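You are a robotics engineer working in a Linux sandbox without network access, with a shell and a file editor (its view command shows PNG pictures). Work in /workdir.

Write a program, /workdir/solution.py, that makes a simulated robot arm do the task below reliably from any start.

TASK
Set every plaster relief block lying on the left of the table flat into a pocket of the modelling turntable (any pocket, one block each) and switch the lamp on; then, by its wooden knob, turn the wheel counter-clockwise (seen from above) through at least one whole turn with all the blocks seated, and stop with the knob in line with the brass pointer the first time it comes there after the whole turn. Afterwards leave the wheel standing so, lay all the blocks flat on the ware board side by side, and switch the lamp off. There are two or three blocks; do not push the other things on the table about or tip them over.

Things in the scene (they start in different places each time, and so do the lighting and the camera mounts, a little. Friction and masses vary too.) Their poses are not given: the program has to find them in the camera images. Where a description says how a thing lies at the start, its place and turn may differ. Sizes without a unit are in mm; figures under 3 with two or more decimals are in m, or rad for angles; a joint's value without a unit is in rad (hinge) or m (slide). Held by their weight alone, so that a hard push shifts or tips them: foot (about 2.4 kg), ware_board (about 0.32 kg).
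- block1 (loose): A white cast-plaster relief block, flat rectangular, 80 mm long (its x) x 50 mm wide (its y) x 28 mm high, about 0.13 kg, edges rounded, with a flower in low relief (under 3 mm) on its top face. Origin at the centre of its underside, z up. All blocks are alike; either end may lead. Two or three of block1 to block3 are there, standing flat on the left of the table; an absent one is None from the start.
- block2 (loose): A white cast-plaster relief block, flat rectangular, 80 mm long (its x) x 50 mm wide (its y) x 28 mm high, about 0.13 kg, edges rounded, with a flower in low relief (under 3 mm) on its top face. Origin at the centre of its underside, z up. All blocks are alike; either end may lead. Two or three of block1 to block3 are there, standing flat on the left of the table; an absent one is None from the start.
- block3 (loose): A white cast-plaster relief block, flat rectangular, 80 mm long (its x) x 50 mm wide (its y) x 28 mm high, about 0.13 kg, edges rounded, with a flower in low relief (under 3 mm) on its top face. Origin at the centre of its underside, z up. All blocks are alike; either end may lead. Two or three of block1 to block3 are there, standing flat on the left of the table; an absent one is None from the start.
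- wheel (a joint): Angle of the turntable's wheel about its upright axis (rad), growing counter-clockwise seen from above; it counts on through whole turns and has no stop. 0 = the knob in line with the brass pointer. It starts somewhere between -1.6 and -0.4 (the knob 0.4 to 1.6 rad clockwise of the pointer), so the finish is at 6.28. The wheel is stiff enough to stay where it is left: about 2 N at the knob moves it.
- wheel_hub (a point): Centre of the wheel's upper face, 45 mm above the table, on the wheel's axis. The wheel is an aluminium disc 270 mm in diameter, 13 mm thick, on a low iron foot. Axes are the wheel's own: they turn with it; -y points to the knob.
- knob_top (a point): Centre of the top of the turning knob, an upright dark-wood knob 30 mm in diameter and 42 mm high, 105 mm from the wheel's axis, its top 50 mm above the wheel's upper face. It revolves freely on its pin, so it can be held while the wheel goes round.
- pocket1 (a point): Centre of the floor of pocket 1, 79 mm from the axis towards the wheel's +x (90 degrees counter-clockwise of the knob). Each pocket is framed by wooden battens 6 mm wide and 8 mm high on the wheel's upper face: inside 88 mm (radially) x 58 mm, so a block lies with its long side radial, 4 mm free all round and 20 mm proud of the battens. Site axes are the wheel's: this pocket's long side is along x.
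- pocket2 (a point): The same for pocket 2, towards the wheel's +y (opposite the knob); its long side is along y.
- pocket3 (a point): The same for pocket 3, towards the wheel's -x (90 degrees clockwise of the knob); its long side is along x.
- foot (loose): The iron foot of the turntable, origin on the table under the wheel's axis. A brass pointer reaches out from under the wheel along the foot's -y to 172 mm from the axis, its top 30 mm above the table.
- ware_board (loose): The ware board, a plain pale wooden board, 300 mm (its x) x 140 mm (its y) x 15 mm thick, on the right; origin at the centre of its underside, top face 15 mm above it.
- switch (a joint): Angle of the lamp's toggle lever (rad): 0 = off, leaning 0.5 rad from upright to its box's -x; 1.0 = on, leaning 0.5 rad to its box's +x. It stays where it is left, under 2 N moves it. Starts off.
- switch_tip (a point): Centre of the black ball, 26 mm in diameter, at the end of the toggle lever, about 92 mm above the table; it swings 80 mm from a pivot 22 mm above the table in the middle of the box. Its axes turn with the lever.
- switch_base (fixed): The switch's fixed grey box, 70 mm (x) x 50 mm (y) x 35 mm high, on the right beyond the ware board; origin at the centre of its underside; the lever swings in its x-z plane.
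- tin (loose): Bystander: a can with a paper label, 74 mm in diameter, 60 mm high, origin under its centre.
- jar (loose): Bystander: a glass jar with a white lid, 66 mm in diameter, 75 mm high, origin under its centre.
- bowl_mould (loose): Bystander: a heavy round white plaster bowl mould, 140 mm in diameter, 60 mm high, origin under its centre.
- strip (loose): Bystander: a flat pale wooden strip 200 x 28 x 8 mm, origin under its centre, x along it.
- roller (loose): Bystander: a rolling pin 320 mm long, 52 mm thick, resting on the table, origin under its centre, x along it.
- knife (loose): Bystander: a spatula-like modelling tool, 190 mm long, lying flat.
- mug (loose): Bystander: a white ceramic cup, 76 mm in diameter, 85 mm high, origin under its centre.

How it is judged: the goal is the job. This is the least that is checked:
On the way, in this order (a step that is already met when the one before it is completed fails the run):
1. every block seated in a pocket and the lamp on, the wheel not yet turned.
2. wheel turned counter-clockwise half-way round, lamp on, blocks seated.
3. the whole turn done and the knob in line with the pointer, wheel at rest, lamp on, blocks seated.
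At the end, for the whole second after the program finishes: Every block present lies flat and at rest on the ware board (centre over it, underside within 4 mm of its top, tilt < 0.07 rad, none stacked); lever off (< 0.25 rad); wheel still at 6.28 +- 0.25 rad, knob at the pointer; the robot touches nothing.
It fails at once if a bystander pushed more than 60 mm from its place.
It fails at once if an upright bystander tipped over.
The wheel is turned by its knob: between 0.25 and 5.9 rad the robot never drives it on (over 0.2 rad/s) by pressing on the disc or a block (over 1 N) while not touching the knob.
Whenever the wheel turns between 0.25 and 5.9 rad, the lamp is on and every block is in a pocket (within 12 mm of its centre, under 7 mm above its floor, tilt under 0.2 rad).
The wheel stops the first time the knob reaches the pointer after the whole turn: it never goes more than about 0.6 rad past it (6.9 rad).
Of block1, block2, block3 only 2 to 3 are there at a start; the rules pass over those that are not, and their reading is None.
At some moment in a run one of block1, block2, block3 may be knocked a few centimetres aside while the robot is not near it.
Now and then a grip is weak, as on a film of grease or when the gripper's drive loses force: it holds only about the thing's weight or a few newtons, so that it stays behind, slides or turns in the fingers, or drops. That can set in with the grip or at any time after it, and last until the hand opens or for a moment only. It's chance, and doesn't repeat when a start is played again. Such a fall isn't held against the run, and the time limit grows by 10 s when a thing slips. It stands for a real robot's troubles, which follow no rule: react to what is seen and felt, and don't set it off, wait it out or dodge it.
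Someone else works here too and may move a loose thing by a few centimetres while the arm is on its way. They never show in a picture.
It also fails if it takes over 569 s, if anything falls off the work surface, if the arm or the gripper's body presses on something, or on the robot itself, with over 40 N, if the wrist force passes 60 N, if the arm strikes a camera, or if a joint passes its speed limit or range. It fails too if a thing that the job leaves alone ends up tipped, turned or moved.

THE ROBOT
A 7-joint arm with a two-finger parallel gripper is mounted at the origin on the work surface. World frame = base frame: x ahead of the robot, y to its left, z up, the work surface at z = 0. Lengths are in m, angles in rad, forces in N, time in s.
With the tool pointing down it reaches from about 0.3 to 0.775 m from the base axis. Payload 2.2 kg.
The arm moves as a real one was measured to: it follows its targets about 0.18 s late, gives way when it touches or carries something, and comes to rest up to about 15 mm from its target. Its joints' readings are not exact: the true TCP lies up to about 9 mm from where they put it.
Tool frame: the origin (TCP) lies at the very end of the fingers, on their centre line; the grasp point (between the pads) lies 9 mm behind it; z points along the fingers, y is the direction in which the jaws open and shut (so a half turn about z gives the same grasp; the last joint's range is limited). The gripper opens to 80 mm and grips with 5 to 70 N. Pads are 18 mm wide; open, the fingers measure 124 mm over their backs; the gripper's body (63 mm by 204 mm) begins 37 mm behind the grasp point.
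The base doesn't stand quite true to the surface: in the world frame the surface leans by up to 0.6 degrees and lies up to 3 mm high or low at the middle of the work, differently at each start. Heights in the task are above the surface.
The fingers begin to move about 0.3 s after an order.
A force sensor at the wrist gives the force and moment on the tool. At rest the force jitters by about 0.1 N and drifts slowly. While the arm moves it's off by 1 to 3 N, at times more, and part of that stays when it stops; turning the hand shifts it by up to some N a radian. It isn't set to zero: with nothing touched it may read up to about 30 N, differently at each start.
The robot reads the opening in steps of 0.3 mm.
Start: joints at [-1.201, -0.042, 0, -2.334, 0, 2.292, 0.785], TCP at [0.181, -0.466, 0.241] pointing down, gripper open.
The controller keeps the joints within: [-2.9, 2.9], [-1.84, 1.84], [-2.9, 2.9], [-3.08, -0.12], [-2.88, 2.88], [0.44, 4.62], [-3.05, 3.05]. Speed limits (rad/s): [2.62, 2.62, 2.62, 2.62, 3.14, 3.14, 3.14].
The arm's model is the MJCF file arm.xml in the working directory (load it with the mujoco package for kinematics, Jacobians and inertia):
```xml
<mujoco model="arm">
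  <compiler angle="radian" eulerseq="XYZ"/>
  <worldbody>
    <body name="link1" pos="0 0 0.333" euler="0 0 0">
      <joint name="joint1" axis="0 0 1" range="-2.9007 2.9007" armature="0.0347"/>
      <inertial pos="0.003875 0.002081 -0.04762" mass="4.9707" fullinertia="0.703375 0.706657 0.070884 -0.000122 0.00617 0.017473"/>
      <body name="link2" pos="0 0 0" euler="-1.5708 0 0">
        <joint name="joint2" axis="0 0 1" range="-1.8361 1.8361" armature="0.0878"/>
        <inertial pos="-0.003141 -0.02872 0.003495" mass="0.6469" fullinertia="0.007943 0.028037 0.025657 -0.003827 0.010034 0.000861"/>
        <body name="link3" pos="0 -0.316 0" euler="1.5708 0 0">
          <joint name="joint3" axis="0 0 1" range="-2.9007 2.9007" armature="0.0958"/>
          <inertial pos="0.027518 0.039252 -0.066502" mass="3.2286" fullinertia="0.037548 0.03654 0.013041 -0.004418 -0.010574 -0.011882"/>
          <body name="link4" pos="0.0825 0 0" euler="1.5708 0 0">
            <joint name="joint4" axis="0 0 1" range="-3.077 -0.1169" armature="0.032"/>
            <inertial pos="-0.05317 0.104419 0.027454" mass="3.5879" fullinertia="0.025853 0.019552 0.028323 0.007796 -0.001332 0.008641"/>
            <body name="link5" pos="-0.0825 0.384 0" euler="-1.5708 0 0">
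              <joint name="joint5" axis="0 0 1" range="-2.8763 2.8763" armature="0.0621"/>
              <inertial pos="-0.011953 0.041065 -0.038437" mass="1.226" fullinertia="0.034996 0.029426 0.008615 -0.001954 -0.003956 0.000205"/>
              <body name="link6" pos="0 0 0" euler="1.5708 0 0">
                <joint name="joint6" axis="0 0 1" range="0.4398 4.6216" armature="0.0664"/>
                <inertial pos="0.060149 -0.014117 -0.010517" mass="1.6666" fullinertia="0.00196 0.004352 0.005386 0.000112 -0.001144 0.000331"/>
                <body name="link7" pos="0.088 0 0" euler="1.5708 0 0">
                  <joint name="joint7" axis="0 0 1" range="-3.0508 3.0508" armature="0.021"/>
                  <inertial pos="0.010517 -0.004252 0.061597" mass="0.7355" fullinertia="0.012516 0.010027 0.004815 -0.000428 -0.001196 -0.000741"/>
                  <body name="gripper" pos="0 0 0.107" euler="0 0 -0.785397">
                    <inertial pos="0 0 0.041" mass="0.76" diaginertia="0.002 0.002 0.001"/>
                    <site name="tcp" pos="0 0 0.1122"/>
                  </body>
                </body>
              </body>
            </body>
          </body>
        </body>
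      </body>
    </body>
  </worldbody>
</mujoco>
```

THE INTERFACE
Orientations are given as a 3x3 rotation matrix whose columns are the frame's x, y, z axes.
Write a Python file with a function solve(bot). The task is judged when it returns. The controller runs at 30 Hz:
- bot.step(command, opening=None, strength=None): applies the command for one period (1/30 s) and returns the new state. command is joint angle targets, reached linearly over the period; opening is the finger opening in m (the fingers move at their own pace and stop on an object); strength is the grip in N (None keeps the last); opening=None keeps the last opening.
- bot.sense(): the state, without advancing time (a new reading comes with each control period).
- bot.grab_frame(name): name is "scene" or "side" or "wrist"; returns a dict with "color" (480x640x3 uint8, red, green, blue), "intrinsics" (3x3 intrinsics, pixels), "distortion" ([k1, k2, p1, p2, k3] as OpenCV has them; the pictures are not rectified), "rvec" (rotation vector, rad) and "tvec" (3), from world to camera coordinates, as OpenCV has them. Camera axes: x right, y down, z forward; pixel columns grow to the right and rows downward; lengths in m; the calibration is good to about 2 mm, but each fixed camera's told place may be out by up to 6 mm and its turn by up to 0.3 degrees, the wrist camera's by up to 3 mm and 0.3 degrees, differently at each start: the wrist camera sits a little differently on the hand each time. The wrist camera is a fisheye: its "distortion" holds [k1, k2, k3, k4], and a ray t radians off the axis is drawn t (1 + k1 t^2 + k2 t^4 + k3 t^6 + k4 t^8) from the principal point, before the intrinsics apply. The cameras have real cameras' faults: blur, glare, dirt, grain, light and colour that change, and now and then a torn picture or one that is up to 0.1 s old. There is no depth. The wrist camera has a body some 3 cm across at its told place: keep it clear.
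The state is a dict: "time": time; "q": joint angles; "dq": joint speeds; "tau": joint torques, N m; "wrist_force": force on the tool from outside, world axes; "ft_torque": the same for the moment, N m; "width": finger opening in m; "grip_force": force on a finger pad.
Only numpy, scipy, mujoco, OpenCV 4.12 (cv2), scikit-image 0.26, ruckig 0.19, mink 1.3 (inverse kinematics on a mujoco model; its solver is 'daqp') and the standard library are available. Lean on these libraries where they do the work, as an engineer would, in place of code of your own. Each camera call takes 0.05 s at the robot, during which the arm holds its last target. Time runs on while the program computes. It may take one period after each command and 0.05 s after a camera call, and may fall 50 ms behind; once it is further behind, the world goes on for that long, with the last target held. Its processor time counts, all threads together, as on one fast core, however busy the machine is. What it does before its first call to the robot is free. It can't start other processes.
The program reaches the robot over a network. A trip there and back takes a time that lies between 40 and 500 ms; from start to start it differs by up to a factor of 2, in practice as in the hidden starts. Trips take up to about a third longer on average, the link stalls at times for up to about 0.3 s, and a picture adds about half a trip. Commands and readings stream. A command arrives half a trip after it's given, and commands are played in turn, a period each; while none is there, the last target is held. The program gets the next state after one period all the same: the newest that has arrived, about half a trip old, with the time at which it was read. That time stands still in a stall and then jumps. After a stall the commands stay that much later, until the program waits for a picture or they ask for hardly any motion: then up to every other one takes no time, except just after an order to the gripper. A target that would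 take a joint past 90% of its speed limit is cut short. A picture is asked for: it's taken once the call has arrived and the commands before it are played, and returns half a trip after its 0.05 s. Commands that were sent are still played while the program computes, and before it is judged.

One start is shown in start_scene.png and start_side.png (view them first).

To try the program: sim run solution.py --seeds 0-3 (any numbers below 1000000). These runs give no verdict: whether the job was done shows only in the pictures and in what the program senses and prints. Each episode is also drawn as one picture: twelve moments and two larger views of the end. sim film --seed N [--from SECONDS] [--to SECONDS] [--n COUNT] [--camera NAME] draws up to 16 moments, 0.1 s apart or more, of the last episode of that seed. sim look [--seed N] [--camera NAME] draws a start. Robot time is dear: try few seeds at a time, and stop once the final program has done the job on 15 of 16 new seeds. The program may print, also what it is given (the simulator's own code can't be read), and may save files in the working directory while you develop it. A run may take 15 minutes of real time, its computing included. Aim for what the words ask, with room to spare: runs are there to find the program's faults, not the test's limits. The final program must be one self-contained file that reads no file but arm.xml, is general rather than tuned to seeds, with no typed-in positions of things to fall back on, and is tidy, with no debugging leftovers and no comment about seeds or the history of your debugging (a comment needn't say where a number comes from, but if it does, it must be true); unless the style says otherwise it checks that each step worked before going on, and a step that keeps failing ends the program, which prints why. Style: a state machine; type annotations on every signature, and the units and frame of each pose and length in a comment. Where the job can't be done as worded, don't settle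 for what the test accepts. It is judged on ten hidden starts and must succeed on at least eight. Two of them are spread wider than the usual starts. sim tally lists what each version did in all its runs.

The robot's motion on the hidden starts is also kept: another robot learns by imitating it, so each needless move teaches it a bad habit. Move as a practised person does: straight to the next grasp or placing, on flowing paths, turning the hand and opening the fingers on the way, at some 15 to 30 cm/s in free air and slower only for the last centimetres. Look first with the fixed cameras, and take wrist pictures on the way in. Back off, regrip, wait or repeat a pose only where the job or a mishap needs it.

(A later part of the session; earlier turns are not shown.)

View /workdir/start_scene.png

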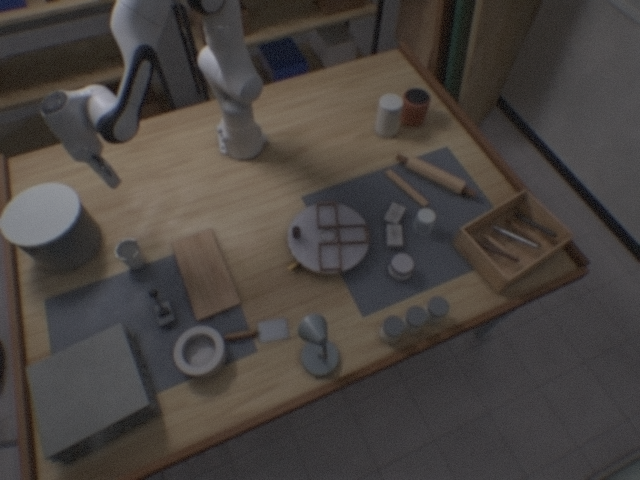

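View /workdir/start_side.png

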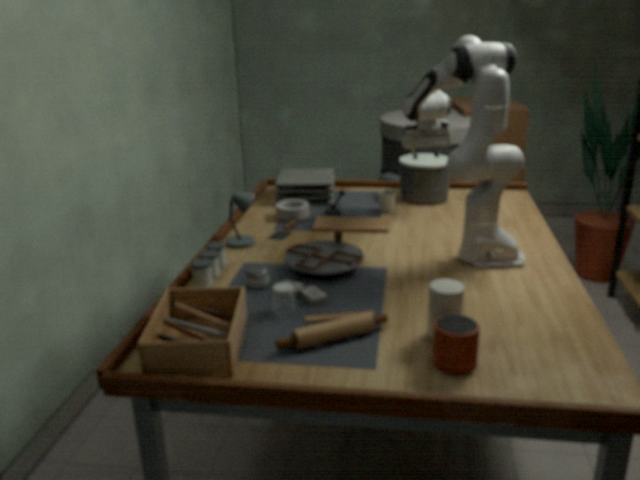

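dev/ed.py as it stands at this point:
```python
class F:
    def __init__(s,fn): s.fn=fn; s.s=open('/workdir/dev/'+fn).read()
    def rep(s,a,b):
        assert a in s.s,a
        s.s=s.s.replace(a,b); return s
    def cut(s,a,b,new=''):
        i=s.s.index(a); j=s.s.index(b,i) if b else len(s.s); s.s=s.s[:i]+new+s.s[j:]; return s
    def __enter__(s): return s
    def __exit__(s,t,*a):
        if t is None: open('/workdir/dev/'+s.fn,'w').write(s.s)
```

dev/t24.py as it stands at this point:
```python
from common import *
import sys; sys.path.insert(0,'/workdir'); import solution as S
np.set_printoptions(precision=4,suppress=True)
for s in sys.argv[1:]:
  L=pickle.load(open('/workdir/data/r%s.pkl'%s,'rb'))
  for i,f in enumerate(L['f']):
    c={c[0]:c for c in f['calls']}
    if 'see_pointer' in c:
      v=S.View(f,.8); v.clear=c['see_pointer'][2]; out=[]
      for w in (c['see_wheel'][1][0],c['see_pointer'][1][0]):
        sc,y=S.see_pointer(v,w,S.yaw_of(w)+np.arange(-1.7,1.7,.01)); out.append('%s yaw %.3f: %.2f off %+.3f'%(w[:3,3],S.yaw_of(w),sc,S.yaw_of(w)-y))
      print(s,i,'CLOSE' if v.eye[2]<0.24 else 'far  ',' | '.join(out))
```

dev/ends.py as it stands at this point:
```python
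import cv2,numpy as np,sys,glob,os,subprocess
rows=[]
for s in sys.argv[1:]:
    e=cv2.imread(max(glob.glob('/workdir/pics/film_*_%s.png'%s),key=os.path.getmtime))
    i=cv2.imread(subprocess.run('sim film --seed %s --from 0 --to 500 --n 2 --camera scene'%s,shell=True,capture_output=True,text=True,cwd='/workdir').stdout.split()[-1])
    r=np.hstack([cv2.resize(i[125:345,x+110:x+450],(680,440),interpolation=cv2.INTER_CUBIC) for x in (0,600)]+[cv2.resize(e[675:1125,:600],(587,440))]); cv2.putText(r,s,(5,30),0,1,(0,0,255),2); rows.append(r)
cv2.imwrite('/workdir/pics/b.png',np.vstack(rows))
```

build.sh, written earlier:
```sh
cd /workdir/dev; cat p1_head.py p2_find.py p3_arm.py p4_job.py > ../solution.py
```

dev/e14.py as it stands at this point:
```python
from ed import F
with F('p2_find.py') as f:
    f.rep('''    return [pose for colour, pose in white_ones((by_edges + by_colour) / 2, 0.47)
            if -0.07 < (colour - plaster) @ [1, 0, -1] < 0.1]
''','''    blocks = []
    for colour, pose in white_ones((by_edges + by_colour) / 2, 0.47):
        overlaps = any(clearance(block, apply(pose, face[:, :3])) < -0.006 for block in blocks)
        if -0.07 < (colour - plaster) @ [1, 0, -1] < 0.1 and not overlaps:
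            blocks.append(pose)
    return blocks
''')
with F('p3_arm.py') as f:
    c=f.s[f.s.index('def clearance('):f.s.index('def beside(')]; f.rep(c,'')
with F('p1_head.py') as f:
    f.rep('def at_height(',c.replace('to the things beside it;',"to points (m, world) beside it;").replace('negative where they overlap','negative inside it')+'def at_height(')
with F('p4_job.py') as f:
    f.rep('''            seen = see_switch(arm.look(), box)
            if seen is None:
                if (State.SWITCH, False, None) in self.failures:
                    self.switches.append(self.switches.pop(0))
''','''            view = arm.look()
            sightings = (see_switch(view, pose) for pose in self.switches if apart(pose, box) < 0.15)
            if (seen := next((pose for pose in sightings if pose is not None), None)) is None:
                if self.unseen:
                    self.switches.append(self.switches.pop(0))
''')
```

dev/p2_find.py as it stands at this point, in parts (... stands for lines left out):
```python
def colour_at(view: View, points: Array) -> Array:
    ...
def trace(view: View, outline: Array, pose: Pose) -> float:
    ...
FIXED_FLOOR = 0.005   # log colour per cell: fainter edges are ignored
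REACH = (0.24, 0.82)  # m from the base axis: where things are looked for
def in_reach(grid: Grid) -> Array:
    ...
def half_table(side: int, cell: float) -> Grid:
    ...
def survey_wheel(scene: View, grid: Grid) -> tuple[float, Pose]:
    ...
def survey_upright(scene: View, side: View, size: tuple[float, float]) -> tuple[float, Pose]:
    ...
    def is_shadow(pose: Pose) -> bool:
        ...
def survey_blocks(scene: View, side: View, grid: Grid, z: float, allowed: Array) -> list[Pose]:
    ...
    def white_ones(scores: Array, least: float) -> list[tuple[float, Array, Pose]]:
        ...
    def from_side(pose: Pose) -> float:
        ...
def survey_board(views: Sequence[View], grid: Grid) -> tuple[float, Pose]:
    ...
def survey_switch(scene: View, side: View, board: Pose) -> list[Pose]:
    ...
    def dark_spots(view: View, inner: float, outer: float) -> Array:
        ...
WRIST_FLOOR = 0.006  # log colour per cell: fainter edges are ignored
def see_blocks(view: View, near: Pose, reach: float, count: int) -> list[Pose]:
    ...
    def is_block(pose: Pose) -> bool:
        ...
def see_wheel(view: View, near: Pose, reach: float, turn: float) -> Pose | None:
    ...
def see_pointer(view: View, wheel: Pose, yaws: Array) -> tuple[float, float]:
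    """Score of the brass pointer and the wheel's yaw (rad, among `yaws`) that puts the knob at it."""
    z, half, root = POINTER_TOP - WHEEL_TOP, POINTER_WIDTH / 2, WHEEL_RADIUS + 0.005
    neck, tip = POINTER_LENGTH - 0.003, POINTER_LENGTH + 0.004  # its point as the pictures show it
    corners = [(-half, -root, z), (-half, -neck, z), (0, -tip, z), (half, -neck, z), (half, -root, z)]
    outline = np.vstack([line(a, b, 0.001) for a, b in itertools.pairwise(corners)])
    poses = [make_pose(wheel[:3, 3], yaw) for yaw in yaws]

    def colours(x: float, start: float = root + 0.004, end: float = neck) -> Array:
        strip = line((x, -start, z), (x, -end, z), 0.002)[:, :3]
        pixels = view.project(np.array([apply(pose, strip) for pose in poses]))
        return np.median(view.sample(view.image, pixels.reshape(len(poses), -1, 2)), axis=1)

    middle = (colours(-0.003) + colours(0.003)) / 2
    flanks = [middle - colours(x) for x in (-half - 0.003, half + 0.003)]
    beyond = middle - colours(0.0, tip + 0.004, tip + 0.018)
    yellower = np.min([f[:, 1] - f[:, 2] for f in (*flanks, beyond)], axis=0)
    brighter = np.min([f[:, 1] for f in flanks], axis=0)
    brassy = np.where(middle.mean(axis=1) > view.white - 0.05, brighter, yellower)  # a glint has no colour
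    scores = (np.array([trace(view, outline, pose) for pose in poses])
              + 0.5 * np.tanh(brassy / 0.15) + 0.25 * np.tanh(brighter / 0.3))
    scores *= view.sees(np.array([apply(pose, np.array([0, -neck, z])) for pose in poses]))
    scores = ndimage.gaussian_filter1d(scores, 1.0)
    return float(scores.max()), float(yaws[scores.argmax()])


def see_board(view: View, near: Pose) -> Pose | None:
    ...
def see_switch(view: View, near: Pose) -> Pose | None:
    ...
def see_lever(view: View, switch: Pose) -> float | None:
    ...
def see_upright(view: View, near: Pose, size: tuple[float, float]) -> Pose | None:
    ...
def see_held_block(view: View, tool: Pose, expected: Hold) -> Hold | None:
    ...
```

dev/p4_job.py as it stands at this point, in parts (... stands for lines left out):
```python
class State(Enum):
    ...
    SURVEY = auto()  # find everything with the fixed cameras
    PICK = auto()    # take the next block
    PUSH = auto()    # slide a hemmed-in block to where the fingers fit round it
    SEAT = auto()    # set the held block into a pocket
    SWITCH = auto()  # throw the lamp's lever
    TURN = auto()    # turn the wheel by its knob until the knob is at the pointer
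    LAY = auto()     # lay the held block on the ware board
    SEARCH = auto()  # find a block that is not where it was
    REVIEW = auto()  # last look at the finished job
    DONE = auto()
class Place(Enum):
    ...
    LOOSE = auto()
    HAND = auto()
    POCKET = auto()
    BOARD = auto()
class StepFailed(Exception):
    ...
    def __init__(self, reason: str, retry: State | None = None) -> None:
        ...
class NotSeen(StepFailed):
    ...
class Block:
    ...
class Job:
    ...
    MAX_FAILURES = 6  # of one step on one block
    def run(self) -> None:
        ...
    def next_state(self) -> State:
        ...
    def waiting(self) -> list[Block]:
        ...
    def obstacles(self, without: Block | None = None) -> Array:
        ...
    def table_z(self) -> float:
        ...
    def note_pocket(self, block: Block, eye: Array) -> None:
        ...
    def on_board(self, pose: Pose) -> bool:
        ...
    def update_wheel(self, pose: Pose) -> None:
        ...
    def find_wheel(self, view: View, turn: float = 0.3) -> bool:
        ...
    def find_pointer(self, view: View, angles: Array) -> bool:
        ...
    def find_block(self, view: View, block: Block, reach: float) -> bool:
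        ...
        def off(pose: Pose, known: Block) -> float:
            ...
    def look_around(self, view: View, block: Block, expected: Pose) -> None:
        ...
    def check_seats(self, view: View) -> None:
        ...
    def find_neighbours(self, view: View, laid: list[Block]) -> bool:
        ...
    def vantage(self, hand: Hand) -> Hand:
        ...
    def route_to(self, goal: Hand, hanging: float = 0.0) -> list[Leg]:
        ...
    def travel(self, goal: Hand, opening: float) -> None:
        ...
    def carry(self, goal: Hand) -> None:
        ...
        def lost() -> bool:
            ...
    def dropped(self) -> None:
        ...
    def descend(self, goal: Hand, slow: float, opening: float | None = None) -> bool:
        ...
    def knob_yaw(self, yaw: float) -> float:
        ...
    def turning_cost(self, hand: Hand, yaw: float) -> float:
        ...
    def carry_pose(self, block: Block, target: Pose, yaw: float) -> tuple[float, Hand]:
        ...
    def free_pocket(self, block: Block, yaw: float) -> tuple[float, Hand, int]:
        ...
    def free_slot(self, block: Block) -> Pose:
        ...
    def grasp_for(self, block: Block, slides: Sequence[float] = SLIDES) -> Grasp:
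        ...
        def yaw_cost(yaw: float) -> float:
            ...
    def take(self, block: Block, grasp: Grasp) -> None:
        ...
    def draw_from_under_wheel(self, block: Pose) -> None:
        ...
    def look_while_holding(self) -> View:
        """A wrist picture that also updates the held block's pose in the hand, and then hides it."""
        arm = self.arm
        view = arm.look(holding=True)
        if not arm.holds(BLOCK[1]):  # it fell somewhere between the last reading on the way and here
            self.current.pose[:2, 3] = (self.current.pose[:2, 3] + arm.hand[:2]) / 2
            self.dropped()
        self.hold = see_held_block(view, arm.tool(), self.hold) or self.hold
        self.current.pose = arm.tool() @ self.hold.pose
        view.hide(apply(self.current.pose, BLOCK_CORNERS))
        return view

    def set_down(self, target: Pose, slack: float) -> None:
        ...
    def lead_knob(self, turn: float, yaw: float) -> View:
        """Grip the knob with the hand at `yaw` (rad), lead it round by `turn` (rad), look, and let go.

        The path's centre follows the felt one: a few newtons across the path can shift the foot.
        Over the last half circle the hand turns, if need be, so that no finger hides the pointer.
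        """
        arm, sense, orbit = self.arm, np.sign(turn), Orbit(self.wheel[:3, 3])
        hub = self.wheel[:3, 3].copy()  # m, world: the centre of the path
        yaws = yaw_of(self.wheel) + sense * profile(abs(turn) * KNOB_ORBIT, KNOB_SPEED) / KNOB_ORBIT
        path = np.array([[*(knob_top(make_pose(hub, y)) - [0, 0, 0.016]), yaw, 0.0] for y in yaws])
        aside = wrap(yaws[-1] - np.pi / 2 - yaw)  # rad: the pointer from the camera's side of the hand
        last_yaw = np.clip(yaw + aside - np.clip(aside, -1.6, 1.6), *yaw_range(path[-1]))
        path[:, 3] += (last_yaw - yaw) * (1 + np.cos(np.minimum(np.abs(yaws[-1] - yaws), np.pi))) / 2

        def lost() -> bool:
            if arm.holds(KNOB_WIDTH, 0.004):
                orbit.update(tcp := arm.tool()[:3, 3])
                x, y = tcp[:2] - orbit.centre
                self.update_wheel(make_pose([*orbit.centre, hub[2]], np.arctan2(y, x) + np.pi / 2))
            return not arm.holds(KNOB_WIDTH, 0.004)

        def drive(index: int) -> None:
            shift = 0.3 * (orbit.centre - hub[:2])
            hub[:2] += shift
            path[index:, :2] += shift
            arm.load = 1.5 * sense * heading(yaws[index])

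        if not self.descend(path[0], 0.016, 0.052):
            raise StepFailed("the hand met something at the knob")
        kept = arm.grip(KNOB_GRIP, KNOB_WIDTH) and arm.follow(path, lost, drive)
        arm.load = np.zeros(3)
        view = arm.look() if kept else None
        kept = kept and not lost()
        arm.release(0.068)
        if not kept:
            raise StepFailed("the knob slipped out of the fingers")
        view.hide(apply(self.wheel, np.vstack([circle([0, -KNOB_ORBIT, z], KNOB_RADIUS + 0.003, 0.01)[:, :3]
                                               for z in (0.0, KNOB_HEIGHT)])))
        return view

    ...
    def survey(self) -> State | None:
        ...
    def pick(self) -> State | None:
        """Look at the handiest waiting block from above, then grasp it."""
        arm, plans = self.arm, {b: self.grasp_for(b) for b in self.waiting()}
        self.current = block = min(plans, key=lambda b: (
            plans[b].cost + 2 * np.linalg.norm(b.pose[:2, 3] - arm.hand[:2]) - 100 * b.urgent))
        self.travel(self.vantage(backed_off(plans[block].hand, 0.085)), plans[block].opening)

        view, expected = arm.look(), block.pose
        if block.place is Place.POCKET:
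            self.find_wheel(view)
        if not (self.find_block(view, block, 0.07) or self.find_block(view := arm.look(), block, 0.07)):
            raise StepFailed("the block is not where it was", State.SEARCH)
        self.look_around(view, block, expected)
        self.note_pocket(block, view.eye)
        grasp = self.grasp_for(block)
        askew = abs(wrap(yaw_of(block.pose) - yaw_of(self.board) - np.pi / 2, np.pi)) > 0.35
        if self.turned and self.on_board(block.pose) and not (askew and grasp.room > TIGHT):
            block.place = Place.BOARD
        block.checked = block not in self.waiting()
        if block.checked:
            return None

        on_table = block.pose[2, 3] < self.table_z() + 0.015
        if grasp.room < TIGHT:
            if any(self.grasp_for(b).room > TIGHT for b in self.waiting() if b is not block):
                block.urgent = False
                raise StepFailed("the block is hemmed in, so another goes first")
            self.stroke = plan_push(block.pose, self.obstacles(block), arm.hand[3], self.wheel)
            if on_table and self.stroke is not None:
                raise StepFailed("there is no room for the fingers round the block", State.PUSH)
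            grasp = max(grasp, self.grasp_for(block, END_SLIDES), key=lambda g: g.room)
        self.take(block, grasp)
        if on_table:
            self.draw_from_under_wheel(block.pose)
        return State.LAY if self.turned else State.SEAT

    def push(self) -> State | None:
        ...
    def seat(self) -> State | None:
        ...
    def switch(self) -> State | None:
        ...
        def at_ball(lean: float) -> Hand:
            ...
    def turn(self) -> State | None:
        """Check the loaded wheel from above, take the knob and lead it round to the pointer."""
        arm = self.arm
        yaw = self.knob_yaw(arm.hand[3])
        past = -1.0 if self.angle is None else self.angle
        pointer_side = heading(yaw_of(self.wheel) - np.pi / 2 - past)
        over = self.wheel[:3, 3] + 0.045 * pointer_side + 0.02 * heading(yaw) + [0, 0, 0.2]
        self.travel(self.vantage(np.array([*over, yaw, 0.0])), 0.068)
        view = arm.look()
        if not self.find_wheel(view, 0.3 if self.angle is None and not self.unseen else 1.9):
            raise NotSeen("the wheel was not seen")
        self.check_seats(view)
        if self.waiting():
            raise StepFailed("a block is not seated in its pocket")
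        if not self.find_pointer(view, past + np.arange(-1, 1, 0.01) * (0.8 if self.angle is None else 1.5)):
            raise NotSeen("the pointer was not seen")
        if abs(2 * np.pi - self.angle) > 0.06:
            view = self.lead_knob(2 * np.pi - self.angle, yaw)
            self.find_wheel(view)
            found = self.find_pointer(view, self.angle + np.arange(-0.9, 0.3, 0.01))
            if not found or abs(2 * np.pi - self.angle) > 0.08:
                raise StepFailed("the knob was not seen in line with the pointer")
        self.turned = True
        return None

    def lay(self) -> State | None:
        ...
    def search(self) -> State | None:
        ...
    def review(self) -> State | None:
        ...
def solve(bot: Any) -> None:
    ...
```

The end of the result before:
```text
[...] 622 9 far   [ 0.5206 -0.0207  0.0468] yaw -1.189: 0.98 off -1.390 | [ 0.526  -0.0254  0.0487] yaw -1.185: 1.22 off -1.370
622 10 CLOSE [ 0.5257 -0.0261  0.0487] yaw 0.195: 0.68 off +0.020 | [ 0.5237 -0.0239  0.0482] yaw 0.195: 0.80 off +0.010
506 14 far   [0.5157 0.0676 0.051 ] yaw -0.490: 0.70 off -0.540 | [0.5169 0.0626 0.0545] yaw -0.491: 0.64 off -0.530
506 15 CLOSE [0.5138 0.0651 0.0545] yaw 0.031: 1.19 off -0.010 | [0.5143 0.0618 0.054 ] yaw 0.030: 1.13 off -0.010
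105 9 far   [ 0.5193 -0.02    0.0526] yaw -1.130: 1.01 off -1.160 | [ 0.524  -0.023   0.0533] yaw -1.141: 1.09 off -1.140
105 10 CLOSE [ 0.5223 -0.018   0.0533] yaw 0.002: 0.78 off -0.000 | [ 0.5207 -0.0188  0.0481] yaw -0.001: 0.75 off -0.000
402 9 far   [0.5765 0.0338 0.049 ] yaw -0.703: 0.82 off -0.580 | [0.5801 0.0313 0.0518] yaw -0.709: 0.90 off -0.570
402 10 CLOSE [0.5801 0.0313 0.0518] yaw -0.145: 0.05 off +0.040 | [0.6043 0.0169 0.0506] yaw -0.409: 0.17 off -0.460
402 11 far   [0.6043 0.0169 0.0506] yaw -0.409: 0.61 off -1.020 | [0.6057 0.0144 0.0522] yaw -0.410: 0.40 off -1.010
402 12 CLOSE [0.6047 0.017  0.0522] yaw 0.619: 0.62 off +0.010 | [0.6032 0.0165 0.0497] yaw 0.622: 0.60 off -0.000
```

```bash
cd /workdir/dev; python - <<'E'
from ed import F
with F('p2_find.py') as f:
    f.rep('''    neck, tip = POINTER_LENGTH - 0.003, POINTER_LENGTH + 0.004  # its point as the pictures show it
    corners = [(-half, -root, z), (-half, -neck, z), (0, -tip, z), (half, -neck, z), (half, -root, z)]
''','''    neck, tip = POINTER_LENGTH - half, POINTER_LENGTH
    corners = [(-half, -root, z), (-half, -neck, z), (0, -tip, z), (half, -neck, z), (half, -root, z)]
''')
    f.rep("colours(0.0, tip + 0.004, tip + 0.018)","colours(0.0, tip + 0.008, tip + 0.02)")
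with F('p4_job.py') as f:
    f.rep('''            self.find_wheel(view)
            found = self.find_pointer''','''            found = self.find_pointer''')
    f.cut('''        view.hide(apply(self.wheel, np.vstack([circle([0, -KNOB_ORBIT''','''        return view

    # The states''')
E
sh build.sh; python t24.py 721 723 713 622 506 105 402 | grep CLOSE; sed -n '/def lead_knob/,/# The states/p;/def turn(self/,/def lay/p' p4_job.py
```

```text
721 12 CLOSE [ 0.5782 -0.0736  0.0519] yaw 0.316: 1.27 off -0.000 | [ 0.5783 -0.0731  0.0524] yaw 0.317: 1.25 off -0.000
723 12 CLOSE [ 0.5695 -0.0082  0.0492] yaw 0.203: 1.05 off +0.010 | [ 0.5718 -0.0074  0.0409] yaw 0.247: 0.97 off +0.090
713 13 CLOSE [0.5544 0.1114 0.0493] yaw -0.345: 0.68 off -0.000 | [0.5503 0.1113 0.0411] yaw -0.331: 0.56 off +0.010
622 10 CLOSE [ 0.5257 -0.0261  0.0487] yaw 0.195: 0.79 off +0.020 | [ 0.5237 -0.0239  0.0482] yaw 0.195: 0.75 off +0.010
506 15 CLOSE [0.5138 0.0651 0.0545] yaw 0.031: 1.05 off -0.020 | [0.5143 0.0618 0.054 ] yaw 0.030: 1.15 off -0.010
105 10 CLOSE [ 0.5223 -0.018   0.0533] yaw 0.002: 0.67 off -0.010 | [ 0.5207 -0.0188  0.0481] yaw -0.001: 0.65 off -0.000
402 10 CLOSE [0.5801 0.0313 0.0518] yaw -0.145: 0.04 off +0.050 | [0.6043 0.0169 0.0506] yaw -0.409: 0.15 off -0.460
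402 12 CLOSE [0.6047 0.017  0.0522] yaw 0.619: 0.63 off +0.010 | [0.6032 0.0165 0.0497] yaw 0.622: 0.52 off -0.000
    def lead_knob(self, turn: float, yaw: float) -> View:
        """Grip the knob with the hand at `yaw` (rad), lead it round by `turn` (rad), look, and let go.

        The path's centre follows the felt one: a few newtons across the path can shift the foot.
        Over the last half circle the hand turns, if need be, so that no finger hides the pointer.
        """
        arm, sense, orbit = self.arm, np.sign(turn), Orbit(self.wheel[:3, 3])
        hub = self.wheel[:3, 3].copy()  # m, world: the centre of the path
        yaws = yaw_of(self.wheel) + sense * profile(abs(turn) * KNOB_ORBIT, KNOB_SPEED) / KNOB_ORBIT
        path = np.array([[*(knob_top(make_pose(hub, y)) - [0, 0, 0.016]), yaw, 0.0] for y in yaws])
        aside = wrap(yaws[-1] - np.pi / 2 - yaw)  # rad: the pointer from the camera's side of the hand
        last_yaw = np.clip(yaw + aside - np.clip(aside, -1.6, 1.6), *yaw_range(path[-1]))
        path[:, 3] += (last_yaw - yaw) * (1 + np.cos(np.minimum(np.abs(yaws[-1] - yaws), np.pi))) / 2

        def lost() -> bool:
            if arm.holds(KNOB_WIDTH, 0.004):
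                orbit.update(tcp := arm.tool()[:3, 3])
                x, y = tcp[:2] - orbit.centre
                self.update_wheel(make_pose([*orbit.centre, hub[2]], np.arctan2(y, x) + np.pi / 2))
            return not arm.holds(KNOB_WIDTH, 0.004)

        def drive(index: int) -> None:
            shift = 0.3 * (orbit.centre - hub[:2])
            hub[:2] += shift
            path[index:, :2] += shift
            arm.load = 1.5 * sense * heading(yaws[index])

        if not self.descend(path[0], 0.016, 0.052):
            raise StepFailed("the hand met something at the knob")
        kept = arm.grip(KNOB_GRIP, KNOB_WIDTH) and arm.follow(path, lost, drive)
        arm.load = np.zeros(3)
        view = arm.look() if kept else None
        kept = kept and not lost()
        arm.release(0.068)
        if not kept:
            raise StepFailed("the knob slipped out of the fingers")
        return view

    # The states.
    def turn(self) -> State | None:
        """Check the loaded wheel from above, take the knob and lead it round to the pointer."""
        arm = self.arm
        yaw = self.knob_yaw(arm.hand[3])
        past = -1.0 if self.angle is None else self.angle
        pointer_side = heading(yaw_of(self.wheel) - np.pi / 2 - past)
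        over = self.wheel[:3, 3] + 0.045 * pointer_side + 0.02 * heading(yaw) + [0, 0, 0.2]
        self.travel(self.vantage(np.array([*over, yaw, 0.0])), 0.068)
        view = arm.look()
        if not self.find_wheel(view, 0.3 if self.angle is None and not self.unseen else 1.9):
            raise NotSeen("the wheel was not seen")
        self.check_seats(view)
        if self.waiting():
            raise StepFailed("a block is not seated in its pocket")
        if not self.find_pointer(view, past + np.arange(-1, 1, 0.01) * (0.8 if self.angle is None else 1.5)):
            raise NotSeen("the pointer was not seen")
        if abs(2 * np.pi - self.angle) > 0.06:
            view = self.lead_knob(2 * np.pi - self.angle, yaw)
            found = self.find_pointer(view, self.angle + np.arange(-0.9, 0.3, 0.01))
            if not found or abs(2 * np.pi - self.angle) > 0.08:
                raise StepFailed("the knob was not seen in line with the pointer")
        self.turned = True
        return None

    def lay(self) -> State | None:
```

```bash
cd /workdir; python -m pyflakes solution.py; awk 'length>110' solution.py; md5sum solution.py; sim run solution.py --seeds 730-733 | grep -v drawn; python dev/ends.py 730 731 732 733
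```

View /workdir/pics/b.png

```text
1a8833fa6cf8028703104702cd50a5ef  solution.py
seed 730: ran (83.5 s, 1.86 s of it while the program computed)
  peaks (forces smoothed over 0.04 s; joint_speed as a share of its limit): {'wrist_N': 9.83, 'joint_speed': 0.63}; upsets: ['block3 knocked at 14.9 s']
  printed:
    Job done after 81.9 s.
seed 731: ran (111.51 s, 3.08 s of it while the program computed)
  peaks (forces smoothed over 0.04 s; joint_speed as a share of its limit): {'wrist_N': 7.93, 'joint_speed': 0.62}; upsets: ['block1 was moved 25 mm at 7.0 s']
  printed:
    79.6 s, LAY: the block slipped out of the fingers
    Job done after 109.8 s.
seed 732: ran (106.27 s, 2.4 s of it while the program computed)
  peaks (forces smoothed over 0.04 s; joint_speed as a share of its limit): {'wrist_N': 10.92, 'joint_speed': 0.63}; upsets: ['block3 knocked at 47.4 s']
  printed:
    Job done after 104.6 s.
seed 733: ran (83.09 s, 2.25 s of it while the program computed)
  peaks (forces smoothed over 0.04 s; joint_speed as a share of its limit): {'wrist_N': 10.36, 'joint_speed': 0.37}; upsets: ['block1 was moved 23 mm at 6.5 s', 'block2 knocked at 61.9 s']
  printed:
    Job done after 81.5 s.
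4 run
```

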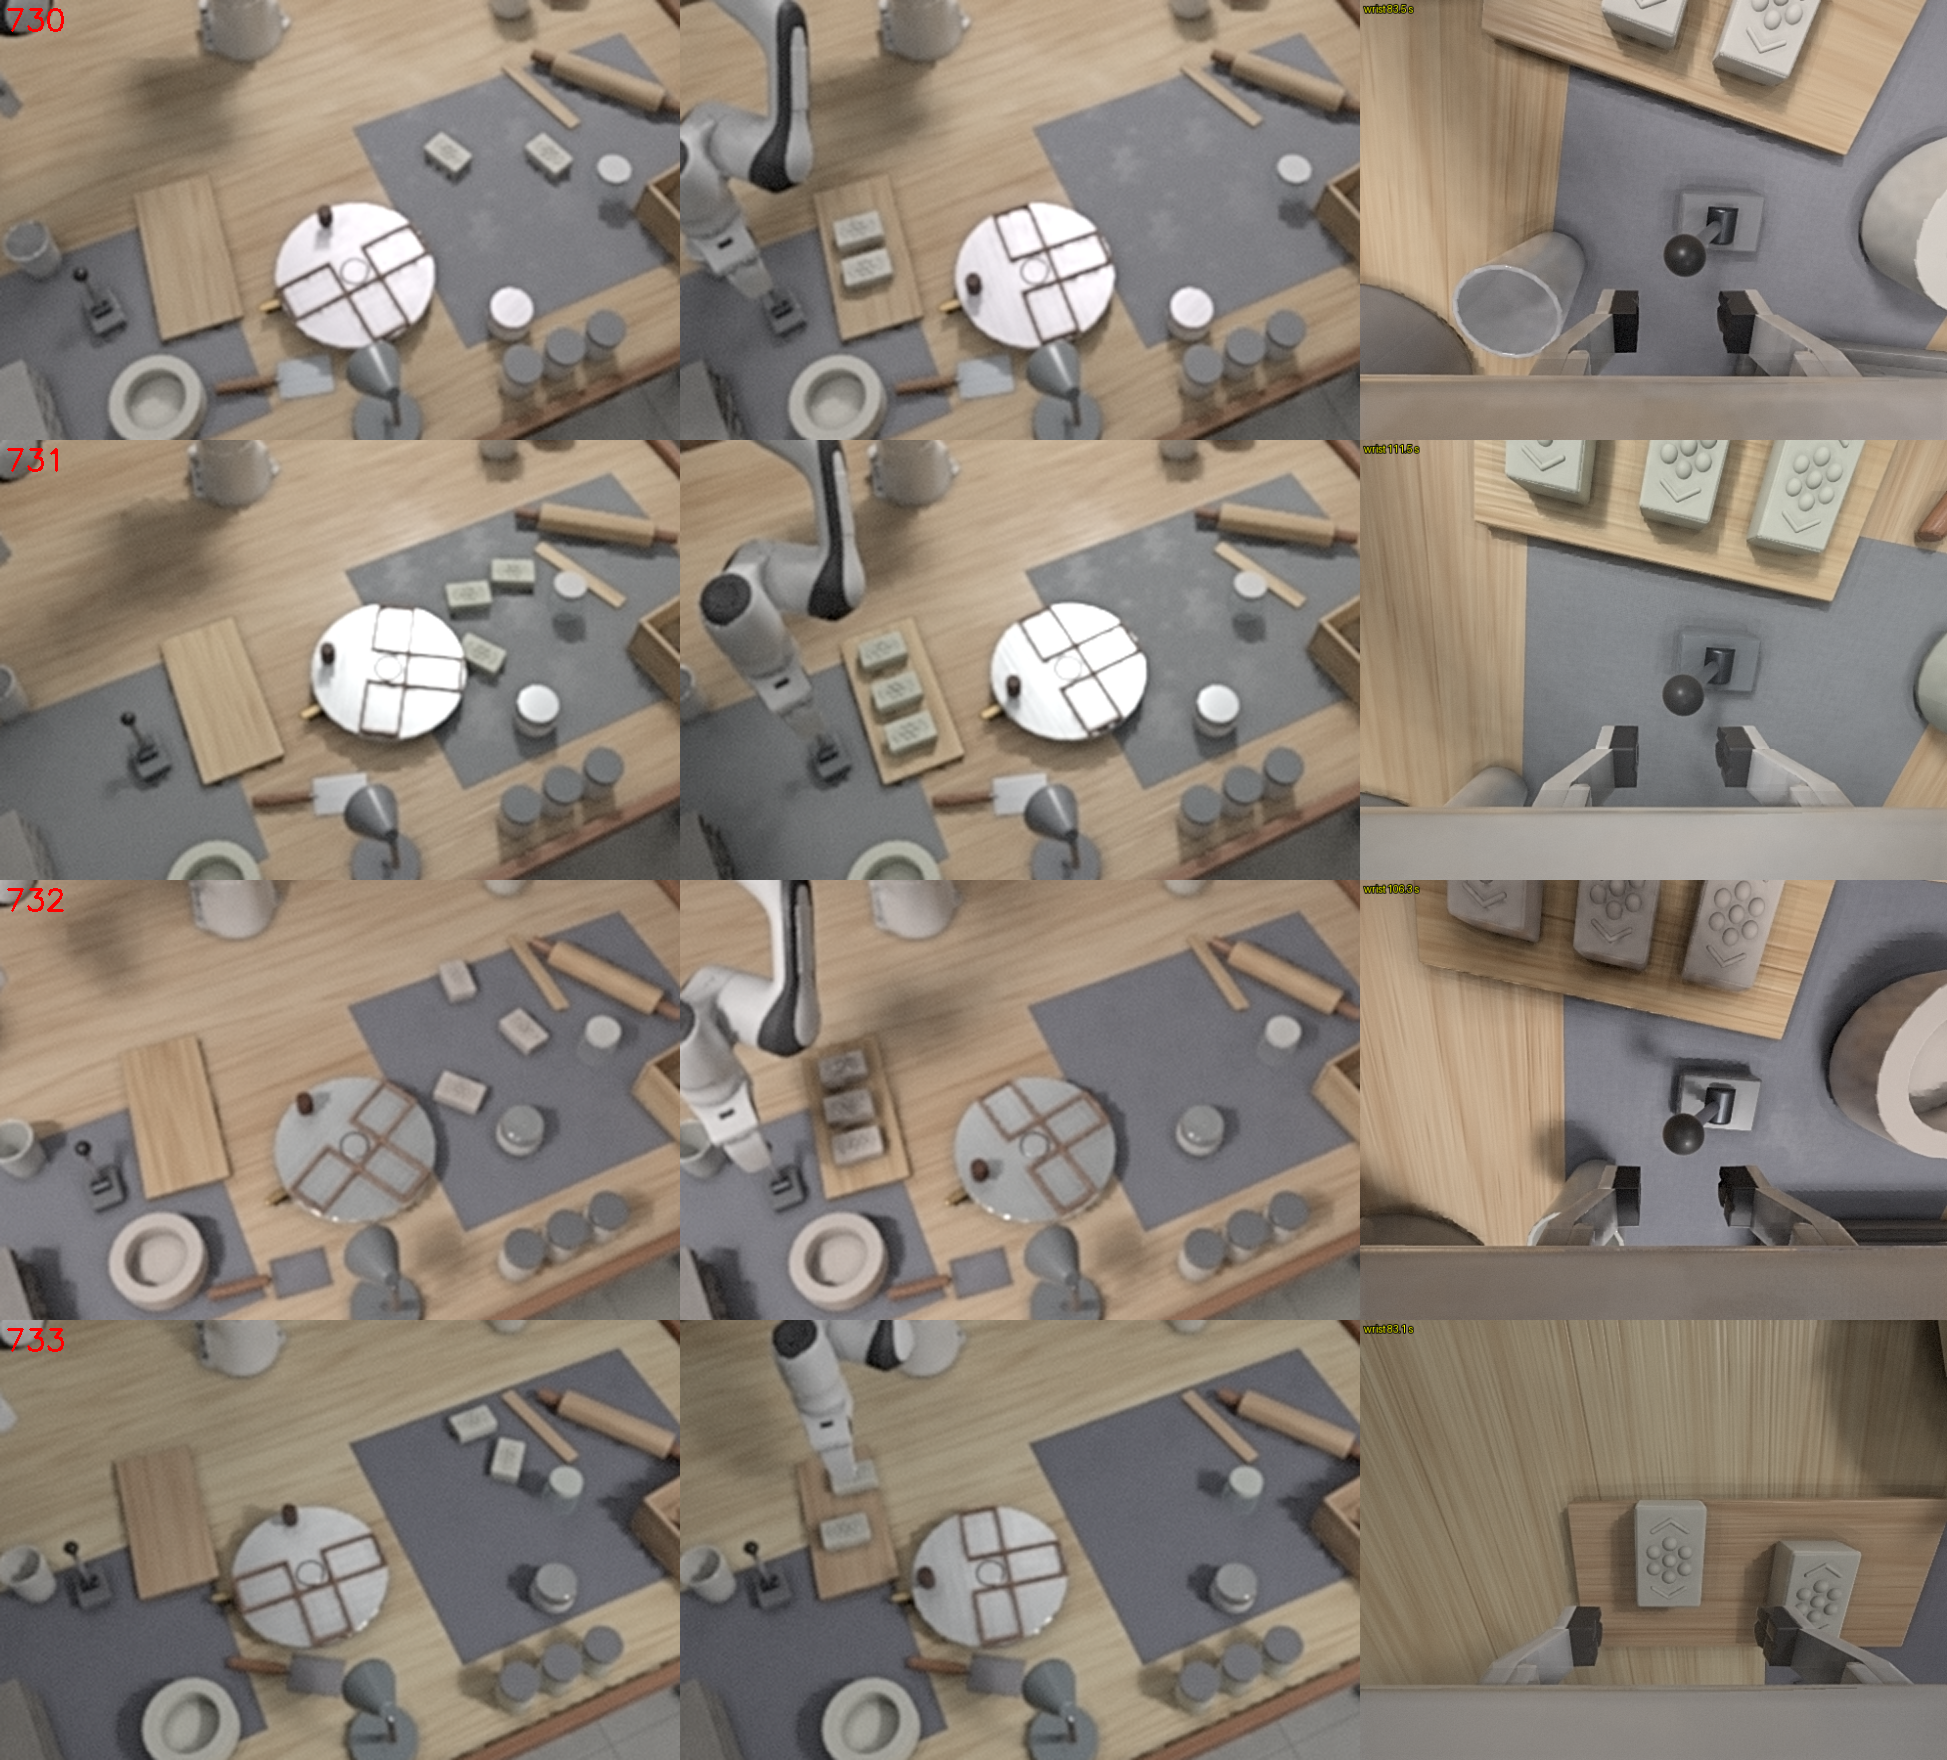

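```bash
cd /workdir; sim run solution.py --seeds 734-737 | grep -v drawn; python dev/ends.py 734 735 736 737
```

View /workdir/pics/b.png

```text
seed 734: ran (89.25 s, 3.04 s of it while the program computed)
  peaks (forces smoothed over 0.04 s; joint_speed as a share of its limit): {'wrist_N': 9.55, 'joint_speed': 0.58}; upsets: ['block1 was moved 17 mm at 6.1 s', 'block1 knocked at 24.0 s']
  printed:
    16.6 s, PICK: there is no room for the fingers round the block
    59.5 s, LAY: the block slipped out of the fingers
    Job done after 87.7 s.
seed 735: ran (78.65 s, 1.62 s of it while the program computed)
  peaks (forces smoothed over 0.04 s; joint_speed as a share of its limit): {'wrist_N': 11.0, 'joint_speed': 0.4}; upsets: ['block3 knocked at 29.2 s']
  printed:
    48.7 s, SWITCH: the lever stopped at a lean of +0.24 rad
    54.3 s, SWITCH: the lever stopped at a lean of +0.24 rad
    60.1 s, SWITCH: the lever stopped at a lean of +0.24 rad
    65.8 s, SWITCH: the lever stopped at a lean of +0.24 rad
    71.4 s, SWITCH: the lever stopped at a lean of +0.24 rad
    77.1 s, SWITCH: the lever stopped at a lean of +0.25 rad
    Giving up: SWITCH keeps failing (the lever stopped at a lean of +0.25 rad).
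seed 736: ran (110.46 s, 2.83 s of it while the program computed)
  peaks (forces smoothed over 0.04 s; joint_speed as a share of its limit): {'wrist_N': 9.93, 'joint_speed': 0.65}
  printed:
    30.7 s, SEAT: the block slipped out of the fingers
    35.9 s, SEAT: the block slipped out of the fingers
    Job done after 108.8 s.
seed 737: ran (107.37 s, 2.7 s of it while the program computed)
  peaks (forces smoothed over 0.04 s; joint_speed as a share of its limit): {'wrist_N': 7.74, 'joint_speed': 0.53}; upsets: ['block1 was moved 19 mm at 6.5 s', 'block1 knocked at 39.0 s']
  printed:
    Job done after 105.7 s.
4 run
```

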